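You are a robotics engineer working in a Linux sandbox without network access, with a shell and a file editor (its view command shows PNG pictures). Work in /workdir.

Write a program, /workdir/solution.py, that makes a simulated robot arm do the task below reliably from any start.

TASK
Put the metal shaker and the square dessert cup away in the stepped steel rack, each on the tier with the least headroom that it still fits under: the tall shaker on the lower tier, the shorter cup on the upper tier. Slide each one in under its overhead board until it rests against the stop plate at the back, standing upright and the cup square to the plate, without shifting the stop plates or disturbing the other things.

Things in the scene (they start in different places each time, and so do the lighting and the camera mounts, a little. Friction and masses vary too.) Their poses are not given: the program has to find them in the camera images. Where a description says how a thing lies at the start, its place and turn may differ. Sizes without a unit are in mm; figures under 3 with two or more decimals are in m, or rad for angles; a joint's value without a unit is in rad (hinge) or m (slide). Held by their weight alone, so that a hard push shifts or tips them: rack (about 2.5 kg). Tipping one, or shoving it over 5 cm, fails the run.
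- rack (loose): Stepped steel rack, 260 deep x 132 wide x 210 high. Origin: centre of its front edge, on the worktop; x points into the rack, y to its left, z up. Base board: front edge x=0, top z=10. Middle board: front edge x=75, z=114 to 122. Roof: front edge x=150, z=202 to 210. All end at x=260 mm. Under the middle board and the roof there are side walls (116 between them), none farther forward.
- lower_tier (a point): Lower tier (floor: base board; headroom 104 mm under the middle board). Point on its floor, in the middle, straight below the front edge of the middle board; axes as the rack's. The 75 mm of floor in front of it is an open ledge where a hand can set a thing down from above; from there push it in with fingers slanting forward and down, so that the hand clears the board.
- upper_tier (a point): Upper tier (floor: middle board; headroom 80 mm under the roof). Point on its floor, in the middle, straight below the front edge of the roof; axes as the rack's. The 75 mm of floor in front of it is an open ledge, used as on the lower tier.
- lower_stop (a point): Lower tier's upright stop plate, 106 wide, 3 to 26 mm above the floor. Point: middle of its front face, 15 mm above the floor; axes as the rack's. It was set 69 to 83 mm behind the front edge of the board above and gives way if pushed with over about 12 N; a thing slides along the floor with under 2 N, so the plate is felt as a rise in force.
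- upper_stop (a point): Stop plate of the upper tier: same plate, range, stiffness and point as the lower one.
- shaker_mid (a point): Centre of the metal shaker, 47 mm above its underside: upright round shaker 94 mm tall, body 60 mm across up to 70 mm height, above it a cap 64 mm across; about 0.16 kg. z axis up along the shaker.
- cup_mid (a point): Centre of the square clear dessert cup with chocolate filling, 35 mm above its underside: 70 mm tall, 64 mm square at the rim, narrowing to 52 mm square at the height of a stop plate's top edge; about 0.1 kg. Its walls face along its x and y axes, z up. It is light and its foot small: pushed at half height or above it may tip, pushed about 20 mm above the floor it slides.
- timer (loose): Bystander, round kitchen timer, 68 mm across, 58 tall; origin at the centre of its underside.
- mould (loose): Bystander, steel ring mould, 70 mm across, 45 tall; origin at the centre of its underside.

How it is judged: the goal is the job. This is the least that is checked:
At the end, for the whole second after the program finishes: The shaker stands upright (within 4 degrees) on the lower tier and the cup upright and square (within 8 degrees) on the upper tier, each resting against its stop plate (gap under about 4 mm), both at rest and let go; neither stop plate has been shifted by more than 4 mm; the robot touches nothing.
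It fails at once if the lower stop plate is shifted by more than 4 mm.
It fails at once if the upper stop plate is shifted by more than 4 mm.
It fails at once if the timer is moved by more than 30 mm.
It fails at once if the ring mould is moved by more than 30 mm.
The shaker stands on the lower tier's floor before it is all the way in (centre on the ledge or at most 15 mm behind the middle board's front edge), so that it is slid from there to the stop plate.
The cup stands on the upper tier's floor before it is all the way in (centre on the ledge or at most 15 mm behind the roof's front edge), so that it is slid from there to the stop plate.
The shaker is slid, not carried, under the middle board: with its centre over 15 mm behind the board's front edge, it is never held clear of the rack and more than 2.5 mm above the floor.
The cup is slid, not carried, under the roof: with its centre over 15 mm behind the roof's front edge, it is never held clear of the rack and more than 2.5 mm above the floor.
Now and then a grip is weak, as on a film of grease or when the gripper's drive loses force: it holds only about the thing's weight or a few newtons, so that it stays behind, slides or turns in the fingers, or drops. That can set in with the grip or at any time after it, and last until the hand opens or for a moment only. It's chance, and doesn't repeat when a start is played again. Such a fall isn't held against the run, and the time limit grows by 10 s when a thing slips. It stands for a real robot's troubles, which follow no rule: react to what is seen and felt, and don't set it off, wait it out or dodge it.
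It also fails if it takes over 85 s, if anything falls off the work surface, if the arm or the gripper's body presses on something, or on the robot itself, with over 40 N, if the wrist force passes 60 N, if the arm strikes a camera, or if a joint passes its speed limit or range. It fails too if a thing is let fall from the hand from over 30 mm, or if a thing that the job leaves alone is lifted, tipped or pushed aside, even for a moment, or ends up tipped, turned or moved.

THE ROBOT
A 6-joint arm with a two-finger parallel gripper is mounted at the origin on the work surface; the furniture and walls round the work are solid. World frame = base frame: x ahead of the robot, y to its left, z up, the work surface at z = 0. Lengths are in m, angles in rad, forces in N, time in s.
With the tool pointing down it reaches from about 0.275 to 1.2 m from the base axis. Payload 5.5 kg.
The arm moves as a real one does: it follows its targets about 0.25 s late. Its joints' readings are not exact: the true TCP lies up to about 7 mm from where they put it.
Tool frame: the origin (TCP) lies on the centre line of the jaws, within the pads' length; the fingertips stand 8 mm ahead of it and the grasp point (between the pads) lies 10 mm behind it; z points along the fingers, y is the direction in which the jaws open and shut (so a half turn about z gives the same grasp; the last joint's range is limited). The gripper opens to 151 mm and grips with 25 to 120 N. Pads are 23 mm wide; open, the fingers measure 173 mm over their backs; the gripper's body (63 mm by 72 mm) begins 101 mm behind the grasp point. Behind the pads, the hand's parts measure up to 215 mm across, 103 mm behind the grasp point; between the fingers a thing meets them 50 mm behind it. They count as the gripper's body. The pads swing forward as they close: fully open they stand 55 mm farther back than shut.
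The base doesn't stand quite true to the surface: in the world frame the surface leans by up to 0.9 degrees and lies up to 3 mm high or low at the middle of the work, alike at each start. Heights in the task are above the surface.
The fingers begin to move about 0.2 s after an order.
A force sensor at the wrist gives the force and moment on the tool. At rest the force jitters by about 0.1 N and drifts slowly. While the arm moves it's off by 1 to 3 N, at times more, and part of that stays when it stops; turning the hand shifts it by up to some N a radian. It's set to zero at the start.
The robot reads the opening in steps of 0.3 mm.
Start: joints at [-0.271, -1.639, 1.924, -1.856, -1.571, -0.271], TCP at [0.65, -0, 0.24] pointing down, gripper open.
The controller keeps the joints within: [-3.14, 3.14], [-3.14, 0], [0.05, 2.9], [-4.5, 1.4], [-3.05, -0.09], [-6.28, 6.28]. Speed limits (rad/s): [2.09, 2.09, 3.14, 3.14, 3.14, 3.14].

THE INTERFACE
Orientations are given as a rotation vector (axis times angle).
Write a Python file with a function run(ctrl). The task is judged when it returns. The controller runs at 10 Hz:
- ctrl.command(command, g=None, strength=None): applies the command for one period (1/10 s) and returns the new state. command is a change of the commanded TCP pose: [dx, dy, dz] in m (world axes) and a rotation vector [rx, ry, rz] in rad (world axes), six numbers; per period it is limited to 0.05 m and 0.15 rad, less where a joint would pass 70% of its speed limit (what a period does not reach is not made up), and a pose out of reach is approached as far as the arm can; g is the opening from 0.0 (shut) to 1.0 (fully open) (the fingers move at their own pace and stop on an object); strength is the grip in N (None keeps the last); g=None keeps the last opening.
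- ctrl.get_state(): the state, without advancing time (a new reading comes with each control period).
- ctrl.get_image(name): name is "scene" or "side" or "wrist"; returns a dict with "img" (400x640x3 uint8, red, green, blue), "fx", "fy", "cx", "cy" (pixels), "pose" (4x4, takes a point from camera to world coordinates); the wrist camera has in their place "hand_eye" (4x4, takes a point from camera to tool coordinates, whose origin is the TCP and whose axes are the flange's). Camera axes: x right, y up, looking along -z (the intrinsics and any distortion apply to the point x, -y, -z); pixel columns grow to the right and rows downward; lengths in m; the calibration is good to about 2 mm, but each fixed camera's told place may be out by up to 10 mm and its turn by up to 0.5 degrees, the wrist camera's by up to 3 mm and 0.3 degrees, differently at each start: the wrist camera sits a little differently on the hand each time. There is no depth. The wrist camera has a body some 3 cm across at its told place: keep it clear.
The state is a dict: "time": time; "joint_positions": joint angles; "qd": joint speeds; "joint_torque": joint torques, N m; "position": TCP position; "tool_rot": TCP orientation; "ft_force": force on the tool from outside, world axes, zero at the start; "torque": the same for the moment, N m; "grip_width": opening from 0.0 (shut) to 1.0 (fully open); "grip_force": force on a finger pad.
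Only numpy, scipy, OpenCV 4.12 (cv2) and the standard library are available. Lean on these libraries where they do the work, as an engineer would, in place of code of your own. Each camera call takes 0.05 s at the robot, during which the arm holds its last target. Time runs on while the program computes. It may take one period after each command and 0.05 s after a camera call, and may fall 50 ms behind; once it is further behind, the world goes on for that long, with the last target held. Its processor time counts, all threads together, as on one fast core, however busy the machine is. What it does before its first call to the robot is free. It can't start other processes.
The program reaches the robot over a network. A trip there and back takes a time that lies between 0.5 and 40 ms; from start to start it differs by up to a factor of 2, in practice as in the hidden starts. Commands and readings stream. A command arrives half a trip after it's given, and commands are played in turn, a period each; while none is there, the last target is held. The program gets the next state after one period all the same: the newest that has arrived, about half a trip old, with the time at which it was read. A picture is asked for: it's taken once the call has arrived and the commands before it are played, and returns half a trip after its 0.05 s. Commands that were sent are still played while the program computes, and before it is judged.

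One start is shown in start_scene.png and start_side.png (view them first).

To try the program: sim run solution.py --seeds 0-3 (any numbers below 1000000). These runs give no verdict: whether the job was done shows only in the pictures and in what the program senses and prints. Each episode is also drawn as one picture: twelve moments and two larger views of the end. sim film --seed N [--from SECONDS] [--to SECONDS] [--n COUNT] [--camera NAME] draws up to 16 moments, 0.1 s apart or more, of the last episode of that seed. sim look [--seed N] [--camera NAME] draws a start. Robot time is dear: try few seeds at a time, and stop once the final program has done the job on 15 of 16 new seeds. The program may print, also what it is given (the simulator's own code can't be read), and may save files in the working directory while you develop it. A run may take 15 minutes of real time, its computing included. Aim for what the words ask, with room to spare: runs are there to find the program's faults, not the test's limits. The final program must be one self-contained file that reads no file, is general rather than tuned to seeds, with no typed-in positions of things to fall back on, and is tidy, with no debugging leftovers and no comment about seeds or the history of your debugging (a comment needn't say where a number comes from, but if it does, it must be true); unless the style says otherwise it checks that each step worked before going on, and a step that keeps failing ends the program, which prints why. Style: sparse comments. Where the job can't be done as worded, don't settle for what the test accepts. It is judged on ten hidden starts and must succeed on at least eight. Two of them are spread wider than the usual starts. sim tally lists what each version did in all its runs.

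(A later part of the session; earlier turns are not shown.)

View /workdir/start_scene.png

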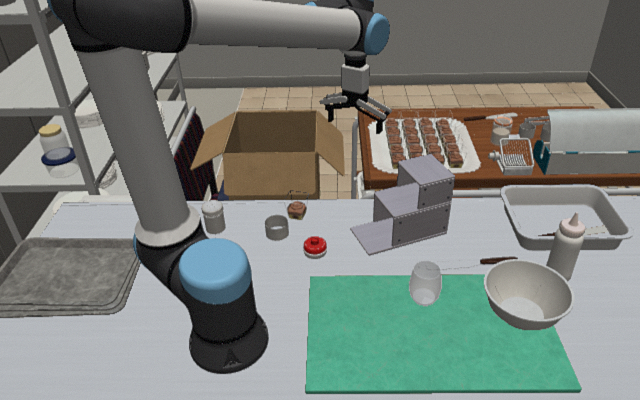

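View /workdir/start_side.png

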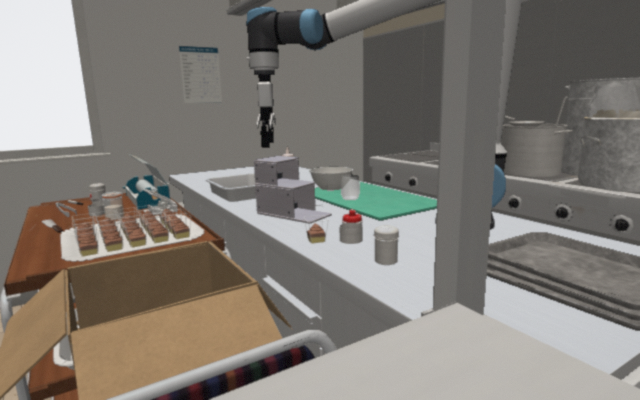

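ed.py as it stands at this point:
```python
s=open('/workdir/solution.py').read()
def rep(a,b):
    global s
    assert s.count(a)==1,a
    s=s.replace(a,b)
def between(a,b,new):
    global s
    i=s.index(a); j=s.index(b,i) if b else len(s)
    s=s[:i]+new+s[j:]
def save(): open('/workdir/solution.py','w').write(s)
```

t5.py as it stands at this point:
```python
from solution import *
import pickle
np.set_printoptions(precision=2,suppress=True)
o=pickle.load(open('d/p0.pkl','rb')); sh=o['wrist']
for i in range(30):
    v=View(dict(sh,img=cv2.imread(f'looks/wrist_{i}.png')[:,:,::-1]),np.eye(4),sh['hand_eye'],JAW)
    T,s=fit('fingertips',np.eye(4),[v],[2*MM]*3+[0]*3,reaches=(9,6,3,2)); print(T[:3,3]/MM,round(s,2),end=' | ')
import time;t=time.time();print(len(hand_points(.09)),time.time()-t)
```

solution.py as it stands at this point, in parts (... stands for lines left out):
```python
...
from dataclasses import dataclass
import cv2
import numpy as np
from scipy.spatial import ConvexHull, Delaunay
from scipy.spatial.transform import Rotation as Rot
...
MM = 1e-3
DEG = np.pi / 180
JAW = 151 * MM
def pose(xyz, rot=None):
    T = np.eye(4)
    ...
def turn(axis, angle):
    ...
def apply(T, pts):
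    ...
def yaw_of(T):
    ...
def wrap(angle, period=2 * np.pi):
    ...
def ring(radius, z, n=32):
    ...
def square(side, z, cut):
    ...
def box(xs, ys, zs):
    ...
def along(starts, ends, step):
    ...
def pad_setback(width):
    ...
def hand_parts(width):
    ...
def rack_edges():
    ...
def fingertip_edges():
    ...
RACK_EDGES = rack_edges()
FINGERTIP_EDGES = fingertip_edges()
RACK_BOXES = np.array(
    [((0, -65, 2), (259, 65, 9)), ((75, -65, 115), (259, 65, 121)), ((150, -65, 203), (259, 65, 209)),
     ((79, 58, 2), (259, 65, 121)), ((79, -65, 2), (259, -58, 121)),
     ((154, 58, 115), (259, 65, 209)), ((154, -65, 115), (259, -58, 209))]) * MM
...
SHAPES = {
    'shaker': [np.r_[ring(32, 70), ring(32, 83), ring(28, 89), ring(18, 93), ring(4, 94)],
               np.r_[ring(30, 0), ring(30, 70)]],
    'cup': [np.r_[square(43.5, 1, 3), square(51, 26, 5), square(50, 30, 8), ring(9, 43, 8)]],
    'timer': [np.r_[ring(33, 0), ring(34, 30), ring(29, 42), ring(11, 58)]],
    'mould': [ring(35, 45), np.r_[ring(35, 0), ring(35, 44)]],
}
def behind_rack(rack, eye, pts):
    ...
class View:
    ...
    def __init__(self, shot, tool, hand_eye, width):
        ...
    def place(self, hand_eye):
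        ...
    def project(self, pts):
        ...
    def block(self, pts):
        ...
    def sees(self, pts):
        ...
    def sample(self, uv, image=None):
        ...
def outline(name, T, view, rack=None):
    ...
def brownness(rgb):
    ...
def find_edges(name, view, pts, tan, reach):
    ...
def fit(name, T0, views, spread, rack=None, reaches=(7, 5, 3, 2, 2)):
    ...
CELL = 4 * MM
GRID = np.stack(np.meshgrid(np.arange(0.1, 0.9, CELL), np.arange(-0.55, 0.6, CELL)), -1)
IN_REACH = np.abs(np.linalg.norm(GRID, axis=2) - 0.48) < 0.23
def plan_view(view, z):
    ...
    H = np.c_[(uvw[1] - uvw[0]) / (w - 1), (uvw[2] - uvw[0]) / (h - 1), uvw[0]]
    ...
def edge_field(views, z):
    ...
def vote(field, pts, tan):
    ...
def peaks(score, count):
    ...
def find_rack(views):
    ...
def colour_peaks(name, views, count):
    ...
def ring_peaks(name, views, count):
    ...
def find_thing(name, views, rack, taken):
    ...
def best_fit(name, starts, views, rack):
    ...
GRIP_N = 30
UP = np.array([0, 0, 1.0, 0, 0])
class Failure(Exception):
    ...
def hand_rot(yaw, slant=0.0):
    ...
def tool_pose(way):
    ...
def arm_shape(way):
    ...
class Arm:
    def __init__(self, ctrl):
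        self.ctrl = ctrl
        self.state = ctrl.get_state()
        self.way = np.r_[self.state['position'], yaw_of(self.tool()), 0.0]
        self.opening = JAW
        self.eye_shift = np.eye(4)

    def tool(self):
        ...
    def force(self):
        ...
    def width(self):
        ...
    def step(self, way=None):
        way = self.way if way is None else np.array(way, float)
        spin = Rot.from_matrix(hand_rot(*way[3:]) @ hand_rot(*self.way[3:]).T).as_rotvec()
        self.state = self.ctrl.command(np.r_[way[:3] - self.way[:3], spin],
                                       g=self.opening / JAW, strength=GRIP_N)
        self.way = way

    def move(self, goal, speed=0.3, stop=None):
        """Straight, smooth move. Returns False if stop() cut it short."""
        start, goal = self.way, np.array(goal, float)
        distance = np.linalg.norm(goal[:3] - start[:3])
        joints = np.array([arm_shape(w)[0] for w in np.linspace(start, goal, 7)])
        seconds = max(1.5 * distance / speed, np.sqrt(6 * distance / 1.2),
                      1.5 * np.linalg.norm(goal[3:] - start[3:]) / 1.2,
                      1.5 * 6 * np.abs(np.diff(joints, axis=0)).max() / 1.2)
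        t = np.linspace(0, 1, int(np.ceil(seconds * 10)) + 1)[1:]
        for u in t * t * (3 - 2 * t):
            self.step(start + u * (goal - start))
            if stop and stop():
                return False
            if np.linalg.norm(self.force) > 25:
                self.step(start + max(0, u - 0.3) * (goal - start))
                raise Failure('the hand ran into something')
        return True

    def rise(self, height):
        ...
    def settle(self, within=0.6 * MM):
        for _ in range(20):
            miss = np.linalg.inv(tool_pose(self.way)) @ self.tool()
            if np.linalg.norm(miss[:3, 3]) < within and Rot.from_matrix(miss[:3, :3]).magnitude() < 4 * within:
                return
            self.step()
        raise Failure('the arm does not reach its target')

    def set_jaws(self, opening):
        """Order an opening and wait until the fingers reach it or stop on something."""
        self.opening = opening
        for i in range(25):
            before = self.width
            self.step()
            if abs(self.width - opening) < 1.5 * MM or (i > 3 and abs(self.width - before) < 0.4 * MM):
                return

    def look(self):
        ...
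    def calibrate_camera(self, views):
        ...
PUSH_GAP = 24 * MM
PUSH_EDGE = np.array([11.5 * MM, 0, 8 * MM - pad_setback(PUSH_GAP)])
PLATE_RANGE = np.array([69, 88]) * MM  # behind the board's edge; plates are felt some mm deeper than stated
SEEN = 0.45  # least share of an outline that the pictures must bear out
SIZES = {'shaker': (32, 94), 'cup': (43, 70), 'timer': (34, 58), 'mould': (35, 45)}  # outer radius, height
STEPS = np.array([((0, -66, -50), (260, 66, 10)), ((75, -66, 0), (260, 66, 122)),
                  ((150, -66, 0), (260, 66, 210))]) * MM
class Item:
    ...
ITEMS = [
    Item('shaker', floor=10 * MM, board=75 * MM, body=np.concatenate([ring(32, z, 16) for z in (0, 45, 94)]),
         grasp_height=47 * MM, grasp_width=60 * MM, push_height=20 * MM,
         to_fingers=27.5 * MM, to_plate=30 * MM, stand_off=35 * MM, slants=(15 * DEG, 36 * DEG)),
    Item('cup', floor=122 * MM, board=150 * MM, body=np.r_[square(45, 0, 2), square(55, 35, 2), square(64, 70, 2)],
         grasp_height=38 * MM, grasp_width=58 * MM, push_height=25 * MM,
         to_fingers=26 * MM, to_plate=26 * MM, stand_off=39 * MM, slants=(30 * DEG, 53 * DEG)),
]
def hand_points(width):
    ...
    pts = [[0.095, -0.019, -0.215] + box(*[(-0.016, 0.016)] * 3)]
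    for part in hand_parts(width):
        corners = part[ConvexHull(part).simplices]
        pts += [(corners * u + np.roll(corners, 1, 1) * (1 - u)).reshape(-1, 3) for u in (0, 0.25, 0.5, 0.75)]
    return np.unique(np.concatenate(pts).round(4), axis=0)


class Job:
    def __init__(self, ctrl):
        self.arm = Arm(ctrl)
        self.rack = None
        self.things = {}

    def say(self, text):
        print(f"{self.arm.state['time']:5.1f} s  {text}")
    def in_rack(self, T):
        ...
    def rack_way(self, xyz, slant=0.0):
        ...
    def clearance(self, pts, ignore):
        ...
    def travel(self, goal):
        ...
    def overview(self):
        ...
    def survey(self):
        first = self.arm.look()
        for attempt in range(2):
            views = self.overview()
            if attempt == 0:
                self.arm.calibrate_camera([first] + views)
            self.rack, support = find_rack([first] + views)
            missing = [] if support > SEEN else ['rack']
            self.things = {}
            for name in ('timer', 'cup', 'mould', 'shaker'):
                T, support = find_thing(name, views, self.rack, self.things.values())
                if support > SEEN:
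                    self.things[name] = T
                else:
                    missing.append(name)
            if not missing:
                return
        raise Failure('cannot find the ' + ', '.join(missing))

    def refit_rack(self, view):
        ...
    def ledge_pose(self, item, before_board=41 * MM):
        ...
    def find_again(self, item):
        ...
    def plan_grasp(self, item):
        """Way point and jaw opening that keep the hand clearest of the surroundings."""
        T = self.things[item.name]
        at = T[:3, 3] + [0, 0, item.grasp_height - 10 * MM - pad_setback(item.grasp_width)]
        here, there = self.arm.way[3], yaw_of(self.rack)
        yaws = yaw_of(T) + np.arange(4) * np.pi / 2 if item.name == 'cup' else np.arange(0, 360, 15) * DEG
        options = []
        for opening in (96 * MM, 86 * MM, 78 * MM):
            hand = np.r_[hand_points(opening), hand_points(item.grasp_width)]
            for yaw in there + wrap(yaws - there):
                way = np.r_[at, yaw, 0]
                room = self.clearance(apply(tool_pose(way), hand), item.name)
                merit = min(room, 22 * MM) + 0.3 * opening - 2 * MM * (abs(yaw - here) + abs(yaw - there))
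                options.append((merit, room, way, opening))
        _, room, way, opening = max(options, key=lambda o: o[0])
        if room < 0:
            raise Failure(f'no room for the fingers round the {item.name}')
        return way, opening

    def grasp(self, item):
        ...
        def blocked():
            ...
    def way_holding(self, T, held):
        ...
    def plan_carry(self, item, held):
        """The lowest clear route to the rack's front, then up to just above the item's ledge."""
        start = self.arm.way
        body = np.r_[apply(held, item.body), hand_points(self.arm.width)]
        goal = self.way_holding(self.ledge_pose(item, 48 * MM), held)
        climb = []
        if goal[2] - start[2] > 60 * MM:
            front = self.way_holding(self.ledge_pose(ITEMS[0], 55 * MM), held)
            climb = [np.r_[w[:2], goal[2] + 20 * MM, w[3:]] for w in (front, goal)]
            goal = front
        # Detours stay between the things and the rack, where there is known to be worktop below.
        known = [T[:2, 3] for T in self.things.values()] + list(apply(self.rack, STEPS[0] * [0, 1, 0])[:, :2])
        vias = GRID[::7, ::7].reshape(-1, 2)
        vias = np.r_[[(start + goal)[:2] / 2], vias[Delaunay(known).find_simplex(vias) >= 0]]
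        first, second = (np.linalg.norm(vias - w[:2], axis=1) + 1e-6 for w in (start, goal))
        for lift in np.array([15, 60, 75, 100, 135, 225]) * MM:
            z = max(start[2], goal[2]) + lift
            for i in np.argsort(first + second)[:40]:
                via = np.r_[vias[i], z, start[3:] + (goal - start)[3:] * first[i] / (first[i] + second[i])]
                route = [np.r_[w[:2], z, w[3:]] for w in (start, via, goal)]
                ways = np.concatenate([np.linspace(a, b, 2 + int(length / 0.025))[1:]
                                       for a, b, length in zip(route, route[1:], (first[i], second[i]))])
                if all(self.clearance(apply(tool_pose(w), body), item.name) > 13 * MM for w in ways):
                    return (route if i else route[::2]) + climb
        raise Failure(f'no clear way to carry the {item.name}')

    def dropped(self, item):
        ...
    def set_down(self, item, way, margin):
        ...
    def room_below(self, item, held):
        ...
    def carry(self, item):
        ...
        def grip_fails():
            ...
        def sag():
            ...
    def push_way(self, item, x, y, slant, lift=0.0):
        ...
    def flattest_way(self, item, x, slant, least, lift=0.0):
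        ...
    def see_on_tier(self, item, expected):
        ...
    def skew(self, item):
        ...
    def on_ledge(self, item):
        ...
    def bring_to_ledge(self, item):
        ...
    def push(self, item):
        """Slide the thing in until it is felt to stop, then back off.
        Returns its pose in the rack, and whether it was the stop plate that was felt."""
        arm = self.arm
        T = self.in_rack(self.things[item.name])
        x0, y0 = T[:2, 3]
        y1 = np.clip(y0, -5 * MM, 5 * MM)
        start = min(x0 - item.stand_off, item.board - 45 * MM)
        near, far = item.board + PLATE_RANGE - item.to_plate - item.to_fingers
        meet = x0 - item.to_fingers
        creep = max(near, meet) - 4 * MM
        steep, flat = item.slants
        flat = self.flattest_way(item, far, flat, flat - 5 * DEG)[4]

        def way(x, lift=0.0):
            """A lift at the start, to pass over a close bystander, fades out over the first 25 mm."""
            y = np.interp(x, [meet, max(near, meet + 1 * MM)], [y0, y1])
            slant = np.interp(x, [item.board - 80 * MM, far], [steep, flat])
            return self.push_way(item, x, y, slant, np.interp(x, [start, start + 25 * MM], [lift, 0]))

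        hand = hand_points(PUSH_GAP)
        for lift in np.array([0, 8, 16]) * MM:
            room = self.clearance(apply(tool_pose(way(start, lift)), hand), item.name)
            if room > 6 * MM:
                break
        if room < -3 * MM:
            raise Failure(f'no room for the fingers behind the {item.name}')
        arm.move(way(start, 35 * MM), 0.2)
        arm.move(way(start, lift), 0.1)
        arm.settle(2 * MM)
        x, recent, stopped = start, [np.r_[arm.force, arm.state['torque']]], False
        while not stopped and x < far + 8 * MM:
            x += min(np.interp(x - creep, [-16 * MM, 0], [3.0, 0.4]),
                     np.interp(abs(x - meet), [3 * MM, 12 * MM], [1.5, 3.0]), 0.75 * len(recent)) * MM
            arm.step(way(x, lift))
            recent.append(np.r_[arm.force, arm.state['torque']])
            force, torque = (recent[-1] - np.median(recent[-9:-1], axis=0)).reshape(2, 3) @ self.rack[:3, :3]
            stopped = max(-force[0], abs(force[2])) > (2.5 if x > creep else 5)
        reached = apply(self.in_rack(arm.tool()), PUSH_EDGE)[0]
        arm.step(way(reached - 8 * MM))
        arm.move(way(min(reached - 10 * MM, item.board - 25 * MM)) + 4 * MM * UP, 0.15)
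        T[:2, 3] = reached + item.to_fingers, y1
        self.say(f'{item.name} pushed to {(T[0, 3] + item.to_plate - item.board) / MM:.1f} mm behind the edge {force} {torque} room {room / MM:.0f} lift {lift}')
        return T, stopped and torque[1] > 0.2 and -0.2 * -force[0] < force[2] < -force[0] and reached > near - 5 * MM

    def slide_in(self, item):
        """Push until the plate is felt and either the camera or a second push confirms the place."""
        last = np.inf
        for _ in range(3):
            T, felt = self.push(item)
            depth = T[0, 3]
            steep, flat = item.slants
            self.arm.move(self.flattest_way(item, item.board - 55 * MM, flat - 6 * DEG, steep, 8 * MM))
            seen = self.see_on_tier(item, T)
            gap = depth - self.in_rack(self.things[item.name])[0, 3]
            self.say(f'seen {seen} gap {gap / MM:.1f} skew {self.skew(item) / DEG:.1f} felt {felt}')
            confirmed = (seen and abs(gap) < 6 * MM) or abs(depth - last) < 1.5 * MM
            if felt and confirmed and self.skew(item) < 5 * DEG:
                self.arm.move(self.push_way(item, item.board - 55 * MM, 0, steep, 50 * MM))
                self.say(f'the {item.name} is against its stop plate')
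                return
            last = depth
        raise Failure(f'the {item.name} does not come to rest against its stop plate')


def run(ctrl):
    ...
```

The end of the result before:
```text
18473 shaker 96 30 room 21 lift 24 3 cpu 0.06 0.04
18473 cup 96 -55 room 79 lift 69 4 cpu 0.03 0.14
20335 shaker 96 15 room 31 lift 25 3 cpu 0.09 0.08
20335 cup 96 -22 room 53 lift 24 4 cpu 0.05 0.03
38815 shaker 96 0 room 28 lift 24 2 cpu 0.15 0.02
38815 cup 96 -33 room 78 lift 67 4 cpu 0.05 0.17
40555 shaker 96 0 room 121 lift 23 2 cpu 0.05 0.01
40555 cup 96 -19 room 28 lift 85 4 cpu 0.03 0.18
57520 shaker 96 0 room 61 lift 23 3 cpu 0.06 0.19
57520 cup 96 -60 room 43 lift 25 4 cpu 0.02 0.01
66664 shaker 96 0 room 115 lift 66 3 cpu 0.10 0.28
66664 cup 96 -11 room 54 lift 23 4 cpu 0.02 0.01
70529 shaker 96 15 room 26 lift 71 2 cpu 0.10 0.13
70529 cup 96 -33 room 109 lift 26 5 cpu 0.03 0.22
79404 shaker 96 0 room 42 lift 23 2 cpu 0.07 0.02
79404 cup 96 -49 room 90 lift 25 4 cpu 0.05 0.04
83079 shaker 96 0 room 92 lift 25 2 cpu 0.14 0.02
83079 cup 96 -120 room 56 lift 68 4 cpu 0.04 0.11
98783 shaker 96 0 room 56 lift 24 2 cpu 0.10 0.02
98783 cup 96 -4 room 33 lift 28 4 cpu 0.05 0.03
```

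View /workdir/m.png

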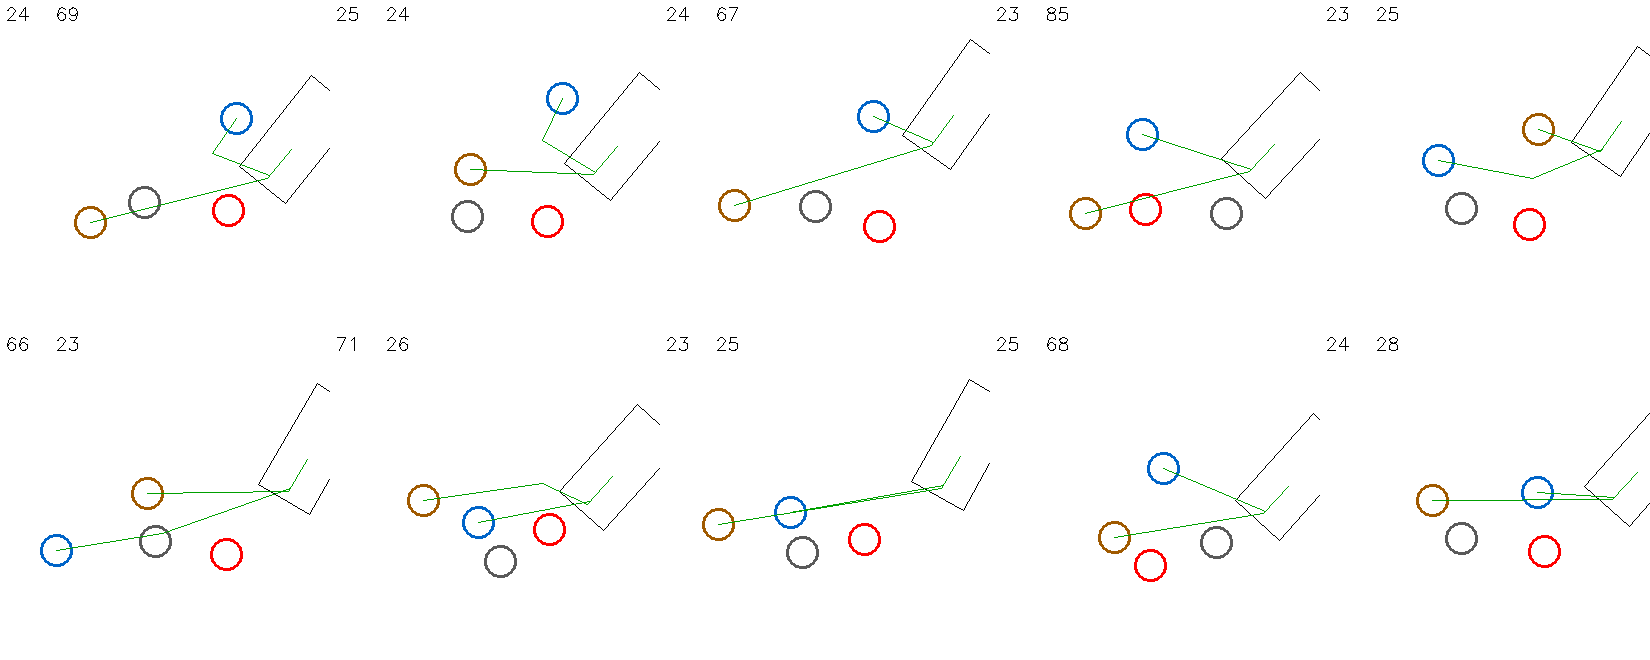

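```bash
cd /workdir; python3 - <<'E'
from ed import *
between("        # Detours stay between","        first, second","""        vias = np.r_[[(start + goal)[:2] / 2], self.worktop]
""")
rep('''            if not missing:
                return
''','''            if not missing:
                self.worktop = worktop_points(self.rack, self.things.values())
                return
''')
rep('''        self.things = {}

    def say''','''        self.things = {}
        self.worktop = None

    def say''')
rep('''class Job:''','''def worktop_points(rack, things):
    """Points between the things and the rack: the worktop is known to lie below these."""
    known = [apply(T, ring(25, 0, 8)) for T in things] + [apply(rack, box((0, 0.26), (-0.066, 0.066), (0,)))]
    pts = GRID[::8, ::8].reshape(-1, 2)
    return pts[Delaunay(np.concatenate(known)[:, :2]).find_simplex(pts) >= 0]


class Job:''')
rep("np.argsort(first + second)[:40]","np.argsort(first + second)[:70]")
rep('''        self.opening = JAW
        self.eye_shift''','''        self.sent = self.tool()
        self.opening = JAW
        self.eye_shift''')
between("        way = self.way if way is None","    def move(",'''        if way is not None:
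            self.way = np.array(way, float)
        target = tool_pose(self.way)
        spin = Rot.from_matrix(target[:3, :3] @ self.sent[:3, :3].T).as_rotvec()
        self.state = self.ctrl.command(np.r_[(target - self.sent)[:3, 3], spin],
                                       g=self.opening / JAW, strength=GRIP_N)
        self.sent = target

''')
rep("[arm_shape(w)[0] for w in np.linspace(start, goal, 7)])","[arm_shape(w)[0] for w in np.linspace(start, goal, 7)])\n        joints = np.c_[joints, 0.65 * (joints[:, 0] - np.linspace(start[3], goal[3], 7))]")
rep("        for _ in range(20):\n            miss","        for i in range(30):\n            miss")
rep('''                return
            self.step()
''','''                return
            if i == 14:  # the controller cut a command short: order the remainder
                self.sent = self.tool()
            self.step()
''')
rep("if room < 0:","if room < -2 * MM:")
rep("""        self.say(f'{item.name} pushed to {(T[0, 3] + item.to_plate - item.board) / MM:.1f} mm behind the edge {force} {torque} room {room / MM:.0f} lift {lift}')
        return T, stopped and torque[1] > 0.2 and -0.2 * -force[0] < force[2] < -force[0] and reached > near - 5 * MM
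""","""        # The plate pushes back level, at the fingertips; a board or the floor would push down or up.
        level = -0.2 * abs(force[0]) < force[2] < -force[0]
        return T, stopped and level and torque[1] > 0.2 and reached > near - 5 * MM
""")
between("            gap = depth - self","            last = depth",'''            gap = abs(depth - self.in_rack(self.things[item.name])[0, 3])
            self.say(f'{item.name} pushed {(depth + item.to_plate - item.board) / MM:.0f} mm in, plate '
                     + ('felt, ' if felt else 'not felt, ')
                     + (f'seen within {gap / MM:.1f} mm, skew {self.skew(item) / DEG:.1f} deg' if seen else 'not seen'))
            confirmed = (seen and gap < 6 * MM) or abs(depth - last) < 1.5 * MM
            if felt and confirmed and self.skew(item) < 5 * DEG:
                self.arm.move(self.push_way(item, item.board - 55 * MM, 0, steep, 50 * MM))
                return
''')
save()
E
sed -i 's/J.arm=A();/J.worktop=worktop_points(J.rack,J.things.values()); J.arm=A();/' t16.py; python3 t16.py; cat solution.py
```

View /workdir/m.png

```text
18473 shaker 96 30 room 21 lift 24 3 cpu 0.16 0.06
18473 cup 96 -55 room 79 lift 69 4 cpu 0.03 0.15
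20335 shaker 96 15 room 31 lift 25 3 cpu 0.14 0.09
20335 cup 96 -22 room 53 lift 24 4 cpu 0.02 0.01
38815 shaker 96 0 room 28 lift 24 2 cpu 0.09 0.01
38815 cup 96 -33 room 78 lift 22 5 cpu 0.03 0.08
40555 shaker 96 0 room 121 lift 23 2 cpu 0.10 0.02
40555 cup 96 -19 room 28 lift 25 5 cpu 0.03 0.08
57520 shaker 96 0 room 61 lift 23 3 cpu 0.10 0.15
57520 cup 96 -60 room 43 lift 25 4 cpu 0.02 0.01
66664 shaker 96 0 room 115 lift 66 3 cpu 0.11 0.32
66664 cup 96 -11 room 54 lift 23 4 cpu 0.02 0.01
70529 shaker 96 15 room 26 lift 26 3 cpu 0.12 0.09
70529 cup 96 -33 room 109 lift 26 5 cpu 0.02 0.12
79404 shaker 96 0 room 42 lift 23 2 cpu 0.12 0.02
79404 cup 96 -49 room 90 lift 25 4 cpu 0.03 0.03
83079 shaker 96 0 room 92 lift 25 2 cpu 0.12 0.02
83079 cup 96 -120 room 56 lift 23 5 cpu 0.04 0.08
98783 shaker 96 0 room 56 lift 24 2 cpu 0.10 0.01
98783 cup 96 -4 room 33 lift 28 4 cpu 0.03 0.02
"""Put the shaker and the dessert cup away in the stepped rack.

Things are found by fitting their outlines to wrist pictures. Each is gripped from above, set down
on its ledge by feel, and slid in with slanted fingers until the stop plate is felt.
"""
from dataclasses import dataclass

import cv2
import numpy as np
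from scipy.spatial import ConvexHull, Delaunay
from scipy.spatial.transform import Rotation as Rot

cv2.setNumThreads(1)
MM = 1e-3
DEG = np.pi / 180
JAW = 151 * MM


# ---------------------------------------------------------------- geometry

def pose(xyz, rot=None):
    T = np.eye(4)
    T[:3, 3] = xyz
    if rot is not None:
        T[:3, :3] = rot
    return T


def turn(axis, angle):
    return Rot.from_euler(axis, angle).as_matrix()


def apply(T, pts):
    return np.asarray(pts) @ T[:3, :3].T + T[:3, 3]


def yaw_of(T):
    return np.arctan2(T[1, 0], T[0, 0])


def wrap(angle, period=2 * np.pi):
    return (angle + period / 2) % period - period / 2


def ring(radius, z, n=32):
    a = np.arange(n) * 2 * np.pi / n
    return np.c_[radius * np.cos(a), radius * np.sin(a), np.full(n, z)] * MM


def square(side, z, cut):
    h, c = side / 2, side / 2 - cut
    xy = [(h, c), (c, h), (-c, h), (-h, c), (-h, -c), (-c, -h), (c, -h), (h, -c)]
    return np.c_[xy, np.full(8, z)] * MM


def box(xs, ys, zs):
    return np.array([(x, y, z) for x in xs for y in ys for z in zs], float)


def along(starts, ends, step):
    """Evenly spaced points on line segments, with their unit tangents."""
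    d = ends - starts
    length = np.linalg.norm(d, axis=1)
    reach = np.cumsum(length)
    s = np.arange(step / 2, reach[-1], step)
    i = np.searchsorted(reach, s)
    tangent = d[i] / length[i, None]
    return ends[i] - tangent * (reach[i] - s)[:, None], tangent


def pad_setback(width):
    """How far the linkage draws the pads back at this opening."""
    link = 79.4 * MM
    return link - np.sqrt(link ** 2 - (width / 2) ** 2)


def hand_parts(width):
    """Convex pieces of the gripper, in tool coordinates."""
    w, b = width / 2 / MM, pad_setback(width) / MM
    parts = [box((-32, 32), (-40, 40), (-200, -111))]
    for s in (-1, 1):
        parts.append(box((-11.5, 11.5), (s * w, s * (w + 11)), (8 - b, -45 - b)))
        parts.append(np.r_[box((-12, 12), (s * w, s * (w + 20)), (-22 - b,)),
                           box((-22, 22), (s * w, s * (w + 32)), (-42 - b, -66 - b)),
                           box((-22, 22), (0, s * 36), (-135,))])
    return [p * MM for p in parts]


# ---------------------------------------------------------------- shapes (origin: underside)

def rack_edges():
    """The boards' edges are rounded and the walls stand a little back from the boards' fronts."""
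    tops = [(0, 79, 9), (75, 154, 121), (150, 260, 209)]
    lines = [((x, -64, z), (x, 64, z)) for x, z in [(0, 5), (75, 118), (150, 206), (259.5, 209)]]
    for s in (-1, 1):
        y = 65.9 * s
        lines += [((x0 + 2, y, z), (x1, y, z)) for x0, x1, z in tops]
        lines += [((x, y, z0), (x, y, z1)) for x, z0, z1 in [(79, 10, 114), (154, 122, 202), (259.5, 0, 208)]]
        lines += [((x, 58 * s, z), (260, 58 * s, z)) for x, z in [(79, 10), (154, 122)]]
        lines += [((2, y, 1), (260, y, 1))]
    lines = np.array(lines) * MM
    return along(lines[:, 0], lines[:, 1], 7 * MM)


def fingertip_edges():
    """The edges of the fully open fingertips that the wrist camera sees against the worktop."""
    lines = [((11.5, s * 76, -47), (11.5, s * 84, -47)) for s in (-1, 1)]
    lines += [((10, s * 75.5, -47), (-8, s * 75.5, -47)) for s in (-1, 1)]
    lines = np.array(lines) * MM
    return along(lines[:, 0], lines[:, 1], 1 * MM)


RACK_EDGES = rack_edges()
FINGERTIP_EDGES = fingertip_edges()
RACK_BOXES = np.array(
    [((0, -65, 2), (259, 65, 9)), ((75, -65, 115), (259, 65, 121)), ((150, -65, 203), (259, 65, 209)),
     ((79, 58, 2), (259, 65, 121)), ((79, -65, 2), (259, -58, 121)),
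     ((154, 58, 115), (259, 65, 209)), ((154, -65, 115), (259, -58, 209))]) * MM

# Convex pieces from the top down, each hiding those after it. Of the clear cup, only the filling.
SHAPES = {
    'shaker': [np.r_[ring(32, 70), ring(32, 83), ring(28, 89), ring(18, 93), ring(4, 94)],
               np.r_[ring(30, 0), ring(30, 70)]],
    'cup': [np.r_[square(43.5, 1, 3), square(51, 26, 5), square(50, 30, 8), ring(9, 43, 8)]],
    'timer': [np.r_[ring(33, 0), ring(34, 30), ring(29, 42), ring(11, 58)]],
    'mould': [ring(35, 45), np.r_[ring(35, 0), ring(35, 44)]],
}


def behind_rack(rack, eye, pts):
    """Which points the rack hides from the eye."""
    to_rack = np.linalg.inv(rack)
    p = apply(to_rack, pts)[:, None]
    d = apply(to_rack, eye) - p + 1e-9
    t0, t1 = (RACK_BOXES[:, 0] + 0.4 * MM - p) / d, (RACK_BOXES[:, 1] - 0.4 * MM - p) / d
    return (np.maximum(np.minimum(t0, t1).max(2), 0) < np.maximum(t0, t1).min(2)).any(1)


# ---------------------------------------------------------------- vision

class View:
    """A wrist picture, where it was taken, and which pixels the hand leaves free."""

    def __init__(self, shot, tool, hand_eye, width):
        self.tool = tool
        self.place(hand_eye)
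        self.f = np.array([shot['fx'], -shot['fy']])
        self.c = np.array([shot['cx'], shot['cy']])
        self.rgb = cv2.GaussianBlur(shot['img'].astype(np.float32), (0, 0), 0.7)
        self.free = np.zeros(self.rgb.shape[:2], np.uint8)
        self.free[4:-4, 4:-4] = 1
        for part in hand_parts(width):
            self.block(apply(tool, part))

    def place(self, hand_eye):
        self.hand_eye = hand_eye
        self.cam = self.tool @ hand_eye
        self.eye = self.cam[:3, 3]

    def project(self, pts):
        p = (pts - self.eye) @ self.cam[:3, :3]
        return self.c + self.f * p[..., :2] / np.maximum(-p[..., 2:], 0.02)

    def block(self, pts):
        hull = cv2.convexHull(self.project(pts).astype(np.int32))
        cv2.fillConvexPoly(self.free, hull, 0)
        cv2.polylines(self.free, [hull], True, 0, 9)

    def sees(self, pts):
        u, v = np.rint(self.project(pts)).astype(int).T
        h, w = self.free.shape
        return self.free[v.clip(0, h - 1), u.clip(0, w - 1)] > 0

    def sample(self, uv, image=None):
        return cv2.remap(self.rgb if image is None else image, uv.astype(np.float32), None,
                         cv2.INTER_LINEAR, borderMode=cv2.BORDER_REPLICATE)


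def outline(name, T, view, rack=None):
    """Visible edge points of a thing at pose T, with tangents, in the world."""
    if name == 'fingertips':
        return apply(T, FINGERTIP_EDGES[0]), FINGERTIP_EDGES[1] @ T[:3, :3].T
    if name == 'rack':
        pts, tan, rack = apply(T, RACK_EDGES[0]), RACK_EDGES[1] @ T[:3, :3].T, T
    else:
        found, hulls = [], []
        for piece in SHAPES[name]:
            corners = apply(T, piece)
            uv = view.project(corners).astype(np.float32)
            order = cv2.convexHull(uv, returnPoints=False).ravel()
            p, t = along(corners[order], corners[np.roll(order, -1)], 4 * MM)
            for hull in hulls:
                out = [cv2.pointPolygonTest(hull, q, True) < -1.5 for q in view.project(p).tolist()]
                p, t = p[np.array(out, bool)], t[np.array(out, bool)]
            found.append(np.c_[p, t])
            hulls.append(uv[order])
        pts, tan = np.hsplit(np.concatenate(found), 2)
    keep = view.sees(pts)
    if rack is not None:
        keep &= ~behind_rack(rack, view.eye, pts)
    return pts[keep], tan[keep]


def brownness(rgb):
    return (rgb[..., 0] - rgb[..., 2]) / (rgb.sum(-1) + 30)


def find_edges(name, view, pts, tan, reach):
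    """Normal, offset (px) and strength of the picture edge next to each model point."""
    uv = view.project(pts)
    t = view.project(pts + tan * MM) - uv
    t /= np.linalg.norm(t, axis=1, keepdims=True) + 1e-9
    n = t[:, ::-1] * [1, -1]
    steps = np.arange(-reach - 1, reach + 1.1, 0.5)
    line = uv[:, None] + n[:, None] * steps[:, None]
    profile = sum(view.sample(line + k * t[:, None]) for k in (-1.5, 0, 1.5)) / 3
    if name == 'cup':
        profile = 400 * brownness(profile)[..., None]
    slope = np.sqrt(((profile[:, 2:] - profile[:, :-2]) ** 2).mean(2))
    mid, before, after = slope[:, 1:-1], slope[:, :-2], slope[:, 2:]
    at = steps[2:-2]
    merit = np.sqrt(mid) * ((mid >= before) & (mid >= after)) * np.exp(-(at / reach) ** 2)
    rows, k = np.arange(len(pts)), merit.argmax(1)
    a, b, c = before[rows, k], mid[rows, k], after[rows, k]
    offset = at[k] + 0.25 * np.clip((c - a) / (2 * b - a - c + 1e-6), -1, 1)
    return n, offset, np.clip((b - 1.5) / 4, 0, 1) * (merit[rows, k] > 0)


def fit(name, T0, views, spread, rack=None, reaches=(7, 5, 3, 2, 2)):
    """Refine a pose on picture edges. spread: its uncertainty (xyz, rotation) in its own axes.
    Returns the pose and the share of its outline that the pictures bear out."""
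    spread = np.array(spread) + 1e-7
    x, T = np.zeros(6), T0
    for reach in reaches:
        rows = []
        for view in views:
            pts, tan = outline(name, T, view, rack)
            if len(pts) == 0:
                continue
            n, offset, strength = find_edges(name, view, pts, tan, reach)
            moved = view.project(pts[:, None] + MM * T[:3, :3].T) - view.project(pts)[:, None]
            shift = np.einsum('pkc,pc->pk', moved, n) / MM
            rows.append(np.c_[shift, np.cross((pts - T[:3, 3]) @ T[:3, :3], shift), offset, strength])
        if sum(map(len, rows)) < 8:
            return T0, 0.0
        rows = np.concatenate(rows)
        J, offset, strength = rows[:, :6], rows[:, 6], rows[:, 7]
        dx = np.zeros(6)
        for _ in range(4):
            weight = strength / (1 + ((offset - J @ dx) / (0.35 * reach)) ** 2) ** 2 / 4
            dx = np.linalg.solve(J.T * weight @ J + np.diag(spread ** -2.0),
                                 J.T * weight @ offset - x / spread ** 2)
        x += dx
        T = T0 @ pose(x[:3], Rot.from_rotvec(x[3:]).as_matrix())
    slack = 2.0 if name == 'cup' else 1.3
    return T, float(np.mean(strength * np.exp(-((offset - J @ dx) / slack) ** 2)))


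CELL = 4 * MM
GRID = np.stack(np.meshgrid(np.arange(0.1, 0.9, CELL), np.arange(-0.55, 0.6, CELL)), -1)
IN_REACH = np.abs(np.linalg.norm(GRID, axis=2) - 0.48) < 0.23


def plan_view(view, z):
    """The picture redrawn on the level plane at height z, and where it is valid."""
    corners = GRID[[0, 0, -1, -1], [0, -1, 0, -1]]
    p = (np.c_[corners, np.full(4, z)] - view.eye) @ view.cam[:3, :3]
    uvw = np.c_[view.f * p[:, :2] - view.c * p[:, 2:], -p[:, 2]]
    h, w = GRID.shape[:2]
    H = np.c_[(uvw[1] - uvw[0]) / (w - 1), (uvw[2] - uvw[0]) / (h - 1), uvw[0]]
    return [cv2.warpPerspective(im, H, (w, h), flags=cv2.INTER_LINEAR | cv2.WARP_INVERSE_MAP)
            for im in (view.rgb, view.free)]


def edge_field(views, z):
    """Edge strength on a level plane as a double-angle vector, averaged over the views."""
    total, count = 0, 0
    for view in views:
        rgb, free = plan_view(view, z)
        grey = cv2.cvtColor(rgb, cv2.COLOR_RGB2GRAY)
        g = cv2.Sobel(grey, -1, 1, 0) + 1j * cv2.Sobel(grey, -1, 0, 1)
        free = cv2.erode(free, None)
        total, count = total + free * g ** 2 / (np.abs(g) ** 2 + 20 ** 2), count + free
    field = total / np.maximum(count, 1.5)
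    return field.real.astype(np.float32), field.imag.astype(np.float32)


def vote(field, pts, tan):
    """For each grid cell, how well the edge field agrees with an outline placed there."""
    cells = np.rint(pts[:, :2] / CELL).astype(int)
    r = np.abs(cells).max()
    h, w = GRID.shape[:2]
    padded = [cv2.copyMakeBorder(f, r, r, r, r, cv2.BORDER_CONSTANT) for f in field]
    score = np.zeros((h, w), np.float32)
    for (i, j), (tx, ty) in zip(cells + r, tan[:, :2]):
        for f, k in zip(padded, (ty * ty - tx * tx, -2 * tx * ty)):
            score = cv2.scaleAdd(f[j:j + h, i:i + w], float(k), score)
    return score / len(pts)


def peaks(score, count):
    top = IN_REACH & (score >= cv2.dilate(score, np.ones((11, 11), np.uint8)))
    order = np.argsort(-score[top])[:count]
    return GRID[top][order], score[top][order]


def find_rack(views):
    tops = [(10, 0, 75), (122, 75, 150), (210, 150, 260)]
    fields = [[cv2.blur(f, (3, 3)) for f in edge_field(views, z * MM)] for z, _, _ in tops]
    guesses = []
    for yaw in np.arange(-100, 101, 6) * DEG:
        score = 0
        for field, (_, x0, x1) in zip(fields, tops):
            path = np.array([(x1, -66, 0), (x0, -66, 0), (x0, 66, 0), (x1, 66, 0)]) * MM @ turn('z', yaw).T
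            score = score + vote(field, *along(path[:-1], path[1:], 22 * MM))
        (xy,), (value,) = peaks(score, 1)
        guesses.append((value, pose([*xy, 0], turn('z', yaw))))
    guesses.sort(key=lambda g: -g[0])
    spread = [15 * MM, 15 * MM, 4 * MM, 0.7 * DEG, 0.7 * DEG, 5 * DEG]
    return max((fit('rack', T, views, spread) for _, T in guesses[:3]), key=lambda r: r[1])


def colour_peaks(name, views, count):
    """Spots of the timer's red or the filling's brown that are ringed by plain worktop."""
    total, seen = 0, 0
    for view in views:
        rgb, free = plan_view(view, 30 * MM)
        warm = brownness(rgb) > 0.07
        red = rgb[..., 1] - rgb[..., 2] < 0.15 * (rgb[..., 0] - rgb[..., 2])
        hit = (warm & (red == (name == 'timer'))).astype(np.float32) * free
        any_colour = warm.astype(np.float32) * free
        core = cv2.blur(hit, (11, 11))
        around = cv2.blur(any_colour, (23, 23)) * 23 ** 2 - cv2.blur(any_colour, (17, 17)) * 17 ** 2
        total = total + core - 2 * around / (23 ** 2 - 17 ** 2)
        seen = seen + cv2.blur(free.astype(np.float32), (11, 11))
    return peaks(cv2.GaussianBlur(total / np.maximum(seen, 1), (0, 0), 1.5), count)


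def ring_peaks(name, views, count):
    radius, z = {'shaker': (31.5, 80), 'mould': (35, 45)}[name]
    score = 0
    for r, height in ((radius, z), (30 if name == 'shaker' else 35, 0)):
< truncated lines 363-636 >
... [view], spread)
        if support > SEEN:
            self.rack = T

    def ledge_pose(self, item, before_board=41 * MM):
        return self.rack @ pose([item.board - before_board, 0, item.floor])

    def find_again(self, item):
        self.say(f'looking for the {item.name}')
        views = self.overview()
        self.refit_rack(views[0])
        ledges = [self.ledge_pose(i) @ pose([x * MM, y * MM, 0])
                  for i in ITEMS if i.floor <= item.floor for x in (-12, 12) for y in (-25, 0, 25)]
        T, support = max(find_thing(item.name, views, self.rack, self.things.values()),
                         best_fit(item.name, ledges, views, self.rack), key=lambda r: r[1])
        if support < SEEN + 0.1:
            raise Failure(f'the {item.name} is not standing upright anywhere in view')
        self.things[item.name] = T

    # ---- picking up

    def plan_grasp(self, item):
        """Way point and jaw opening that keep the hand clearest of the surroundings."""
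        T = self.things[item.name]
        at = T[:3, 3] + [0, 0, item.grasp_height - 10 * MM - pad_setback(item.grasp_width)]
        here, there = self.arm.way[3], yaw_of(self.rack)
        yaws = yaw_of(T) + np.arange(4) * np.pi / 2 if item.name == 'cup' else np.arange(0, 360, 15) * DEG
        options = []
        for opening in (96 * MM, 86 * MM, 78 * MM):
            hand = np.r_[hand_points(opening), hand_points(item.grasp_width)]
            for yaw in there + wrap(yaws - there):
                way = np.r_[at, yaw, 0]
                room = self.clearance(apply(tool_pose(way), hand), item.name)
                merit = min(room, 22 * MM) + 0.3 * opening - 2 * MM * (abs(yaw - here) + abs(yaw - there))
                options.append((merit, room, way, opening))
        _, room, way, opening = max(options, key=lambda o: o[0])
        if room < -2 * MM:
            raise Failure(f'no room for the fingers round the {item.name}')
        return way, opening

    def grasp(self, item):
        """Close on the thing. Returns False if it is not where it was thought to be."""
        arm = self.arm
        way, arm.opening = self.plan_grasp(item)
        self.travel(way + 100 * MM * UP)
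        view = arm.look()
        spread = [6 * MM, 6 * MM, 2 * MM, 0, 0, 0.15 * (item.name == 'cup')]
        T, support = fit(item.name, self.things[item.name], [view], spread, self.rack, (10, 7, 4, 2, 2))
        if support < SEEN + 0.1:
            return False
        self.things[item.name] = T
        way, opening = self.plan_grasp(item)
        arm.opening = opening
        self.travel(way + 100 * MM * UP)
        free = arm.force[2]

        def blocked():
            return arm.force[2] - free > 7

        if arm.move(way + 25 * MM * UP, 0.2, blocked) and arm.move(way, 0.1, blocked):
            arm.settle(1.5 * MM)
            arm.set_jaws(0)
            if abs(arm.width - item.grasp_width) < 7 * MM:
                return True
            arm.set_jaws(opening)
        arm.move(way + 100 * MM * UP)
        return False

    # ---- carrying; `held` is the thing's pose in tool coordinates

    def way_holding(self, T, held):
        """Way point, square to the rack, that stands the held thing at T."""
        way = self.rack_way([0, 0, 0])
        way[:3] = T[:3, 3] - hand_rot(*way[3:]) @ held[:3, 3]
        return way

    def plan_carry(self, item, held):
        """The lowest clear route to the rack's front, then up to just above the item's ledge."""
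        start = self.arm.way
        body = np.r_[apply(held, item.body), hand_points(self.arm.width)]
        goal = self.way_holding(self.ledge_pose(item, 48 * MM), held)
        climb = []
        if goal[2] - start[2] > 60 * MM:
            front = self.way_holding(self.ledge_pose(ITEMS[0], 55 * MM), held)
            climb = [np.r_[w[:2], goal[2] + 20 * MM, w[3:]] for w in (front, goal)]
            goal = front
        vias = np.r_[[(start + goal)[:2] / 2], self.worktop]
        first, second = (np.linalg.norm(vias - w[:2], axis=1) + 1e-6 for w in (start, goal))
        for lift in np.array([15, 60, 75, 100, 135, 225]) * MM:
            z = max(start[2], goal[2]) + lift
            for i in np.argsort(first + second)[:70]:
                via = np.r_[vias[i], z, start[3:] + (goal - start)[3:] * first[i] / (first[i] + second[i])]
                route = [np.r_[w[:2], z, w[3:]] for w in (start, via, goal)]
                ways = np.concatenate([np.linspace(a, b, 2 + int(length / 0.025))[1:]
                                       for a, b, length in zip(route, route[1:], (first[i], second[i]))])
                if all(self.clearance(apply(tool_pose(w), body), item.name) > 13 * MM for w in ways):
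                    return (route if i else route[::2]) + climb
        raise Failure(f'no clear way to carry the {item.name}')

    def dropped(self, item):
        short = item.grasp_width - self.arm.width
        return short > 16 * MM or (short > 6 * MM and self.arm.state['grip_force'] < 0.05)

    def set_down(self, item, way, margin):
        """Come down, the last margin by feel, until the thing stands; let go and lift the hand clear."""
        arm = self.arm
        arm.move(np.r_[way[:2], arm.way[2], way[3:]])
        if not arm.move(np.r_[way[:2], min(arm.way[2], way[2] + margin), way[3:]], 0.12, lambda: self.dropped(item)):
            return False
        arm.settle(1.2 * MM)
        recent = [arm.force[2]]
        while arm.force[2] - np.median(recent[-6:]) < 2.5 and not self.dropped(item):
            if arm.way[2] < way[2] - 16 * MM:  # a loose grip gives way instead of passing on the touch
                break
            recent.append(arm.force[2])
            arm.step(arm.way - (0.55 if arm.way[2] < way[2] + 8 * MM else 0.9) * MM * UP)
        touch = arm.state['position'][2]
        for z in (touch + 1.5 * MM, touch):
            arm.step(np.r_[way[:2], z, way[3:]])
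        if self.dropped(item):
            return False
        self.say(f'{item.name} set down, {(touch - way[2]) / MM:+.1f} mm from the expected height')
        arm.set_jaws(86 * MM)
        arm.rise(SIZES[item.name][1] * MM - item.grasp_height + 40 * MM)
        return True

    def room_below(self, item, held):
        """Pose of the held thing on the worktop or ledge straight below, if there is room for it there."""
        T = tool_pose(self.arm.way) @ held
        x, y, z = self.in_rack(T)[:3, 3]
        floors = [i.floor for i in ITEMS if 15 * MM < x - i.board + 75 * MM < 37 * MM and abs(y) < 35 * MM]
        T[2, 3] -= z - max(floors, default=0)
        body = np.r_[item.body, apply(np.linalg.inv(held), hand_points(86 * MM))]
        if self.clearance(apply(T, body + [0, 0, 7 * MM]), item.name) > 6 * MM:
            return T
        return None

    def carry(self, item):
        """Take the gripped thing to its ledge, or put it down sooner if the grip fails.
        Returns where it now stands, or None if it fell."""
        arm = self.arm
        held = pose([0, 0, arm.way[2] - self.things[item.name][2, 3]], turn('x', np.pi))
        gripped, slipping = arm.width, False

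        def grip_fails():
            weak = abs(arm.width - gripped) > 2 * MM or arm.state['grip_force'] < 0.3 * GRIP_N
            return self.dropped(item) or (weak and not slipping)

        def sag():
            """How much lower it may hang: wider jaws mean it has slid down to its cap or rim."""
            return 40 * MM if arm.width - gripped > 2.5 * MM else 10 * MM * slipping

        route = self.plan_carry(item, held)
        while route:
            if arm.move(route[0], 0.25, grip_fails):
                route.pop(0)
                continue
            slipping = True
            self.say(f'the grip on the {item.name} is failing')
            arm.settle(2 * MM)
            if self.dropped(item):
                return None
            spot = self.room_below(item, held)
            if spot is not None:
                way = arm.way + (spot[2, 3] - (tool_pose(arm.way) @ held)[2, 3]) * UP
                return spot if self.set_down(item, way, 8 * MM + sag()) else None
            route = [w + sag() * UP for w in [arm.way] + route]

        view = arm.look()
        slipping |= grip_fails()
        if self.dropped(item):
            return None
        view.block(apply(view.tool @ held, item.body))
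        self.refit_rack(view)
        spot = self.ledge_pose(item)
        return spot if self.set_down(item, self.way_holding(spot, held), 8 * MM + sag()) else None

    # ---- sliding in

    def push_way(self, item, x, y, slant, lift=0.0):
        """Way point that puts the fingertips' leading edge at x, y in the rack, at pushing height."""
        way = self.rack_way([x, y, item.floor + item.push_height + lift], slant)
        way[:3] -= hand_rot(*way[3:]) @ PUSH_EDGE
        return way

    def flattest_way(self, item, x, slant, least, lift=0.0):
        """As push_way, with the slant cut back if the arm would fold onto itself."""
        while slant > least and arm_shape(self.push_way(item, x, 0, slant, lift))[1] < 0.18:
            slant -= 0.5 * DEG
        return self.push_way(item, x, 0, slant, lift)

    def see_on_tier(self, item, expected):
        """Refit the rack, and the thing near where it is expected in the rack. True if it is seen."""
        view = self.arm.look()
        self.refit_rack(view)
        expected[2, 3] = item.floor
        spread = [6 * MM, 6 * MM, 0.5 * MM, 0, 0, 0.15 * (item.name == 'cup')]
        T, support = fit(item.name, self.rack @ expected, [view], spread, self.rack, (10, 7, 4, 2, 2))
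        self.things[item.name] = T if support > SEEN else self.rack @ expected
        return support > SEEN

    def skew(self, item):
        return abs(wrap(yaw_of(self.in_rack(self.things[item.name])), np.pi / 2)) * (item.name == 'cup')

    def on_ledge(self, item):
        x, y, z = self.in_rack(self.things[item.name])[:3, 3]
        return (abs(z - item.floor) < 15 * MM and x > item.board - 62 * MM and abs(y) < 20 * MM
                and self.skew(item) < 15 * DEG)

    def bring_to_ledge(self, item):
        for _ in range(4):
            if item.name not in self.things:
                self.find_again(item)
            if not self.on_ledge(item):
                spot = self.carry(item) if self.grasp(item) else None
                if spot is None:
                    self.say(f'lost the {item.name}')
                    del self.things[item.name]
                    continue
                self.things[item.name] = spot
            if self.on_ledge(item):
                self.arm.opening = PUSH_GAP
                self.travel(self.push_way(item, item.board - 90 * MM, 0, item.slants[0], 95 * MM))
                if not self.see_on_tier(item, self.in_rack(self.things[item.name])):
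                    del self.things[item.name]
                elif self.on_ledge(item):
                    return
        raise Failure(f'could not get the {item.name} onto its ledge')

    def push(self, item):
        """Slide the thing in until it is felt to stop, then back off.
        Returns its pose in the rack, and whether it was the stop plate that was felt."""
        arm = self.arm
        T = self.in_rack(self.things[item.name])
        x0, y0 = T[:2, 3]
        y1 = np.clip(y0, -5 * MM, 5 * MM)
        start = min(x0 - item.stand_off, item.board - 45 * MM)
        near, far = item.board + PLATE_RANGE - item.to_plate - item.to_fingers
        meet = x0 - item.to_fingers
        creep = max(near, meet) - 4 * MM
        steep, flat = item.slants
        flat = self.flattest_way(item, far, flat, flat - 5 * DEG)[4]

        def way(x, lift=0.0):
            """A lift at the start, to pass over a close bystander, fades out over the first 25 mm."""
            y = np.interp(x, [meet, max(near, meet + 1 * MM)], [y0, y1])
            slant = np.interp(x, [item.board - 80 * MM, far], [steep, flat])
            return self.push_way(item, x, y, slant, np.interp(x, [start, start + 25 * MM], [lift, 0]))

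        hand = hand_points(PUSH_GAP)
        for lift in np.array([0, 8, 16]) * MM:
            room = self.clearance(apply(tool_pose(way(start, lift)), hand), item.name)
            if room > 6 * MM:
                break
        if room < -3 * MM:
            raise Failure(f'no room for the fingers behind the {item.name}')
        arm.move(way(start, 35 * MM), 0.2)
        arm.move(way(start, lift), 0.1)
        arm.settle(2 * MM)
        x, recent, stopped = start, [np.r_[arm.force, arm.state['torque']]], False
        while not stopped and x < far + 8 * MM:
            x += min(np.interp(x - creep, [-16 * MM, 0], [3.0, 0.4]),
                     np.interp(abs(x - meet), [3 * MM, 12 * MM], [1.5, 3.0]), 0.75 * len(recent)) * MM
            arm.step(way(x, lift))
            recent.append(np.r_[arm.force, arm.state['torque']])
            force, torque = (recent[-1] - np.median(recent[-9:-1], axis=0)).reshape(2, 3) @ self.rack[:3, :3]
            stopped = max(-force[0], abs(force[2])) > (2.5 if x > creep else 5)
        reached = apply(self.in_rack(arm.tool()), PUSH_EDGE)[0]
        arm.step(way(reached - 8 * MM))
        arm.move(way(min(reached - 10 * MM, item.board - 25 * MM)) + 4 * MM * UP, 0.15)
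        T[:2, 3] = reached + item.to_fingers, y1
        # The plate pushes back level, at the fingertips; a board or the floor would push down or up.
        level = -0.2 * abs(force[0]) < force[2] < -force[0]
        return T, stopped and level and torque[1] > 0.2 and reached > near - 5 * MM

    def slide_in(self, item):
        """Push until the plate is felt and either the camera or a second push confirms the place."""
        last = np.inf
        for _ in range(3):
            T, felt = self.push(item)
            depth = T[0, 3]
            steep, flat = item.slants
            self.arm.move(self.flattest_way(item, item.board - 55 * MM, flat - 6 * DEG, steep, 8 * MM))
            seen = self.see_on_tier(item, T)
            gap = abs(depth - self.in_rack(self.things[item.name])[0, 3])
            self.say(f'{item.name} pushed {(depth + item.to_plate - item.board) / MM:.0f} mm in, plate '
                     + ('felt, ' if felt else 'not felt, ')
                     + (f'seen within {gap / MM:.1f} mm, skew {self.skew(item) / DEG:.1f} deg' if seen else 'not seen'))
            confirmed = (seen and gap < 6 * MM) or abs(depth - last) < 1.5 * MM
            if felt and confirmed and self.skew(item) < 5 * DEG:
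                self.arm.move(self.push_way(item, item.board - 55 * MM, 0, steep, 50 * MM))
                return
            last = depth
        raise Failure(f'the {item.name} does not come to rest against its stop plate')


def run(ctrl):
    job = Job(ctrl)
    try:
        job.survey()
        for item in ITEMS:
            job.bring_to_ledge(item)
            job.slide_in(item)
        job.arm.settle()
        job.say('both things are stowed')
    except Failure as why:
        job.say(f'giving up: {why}')
```

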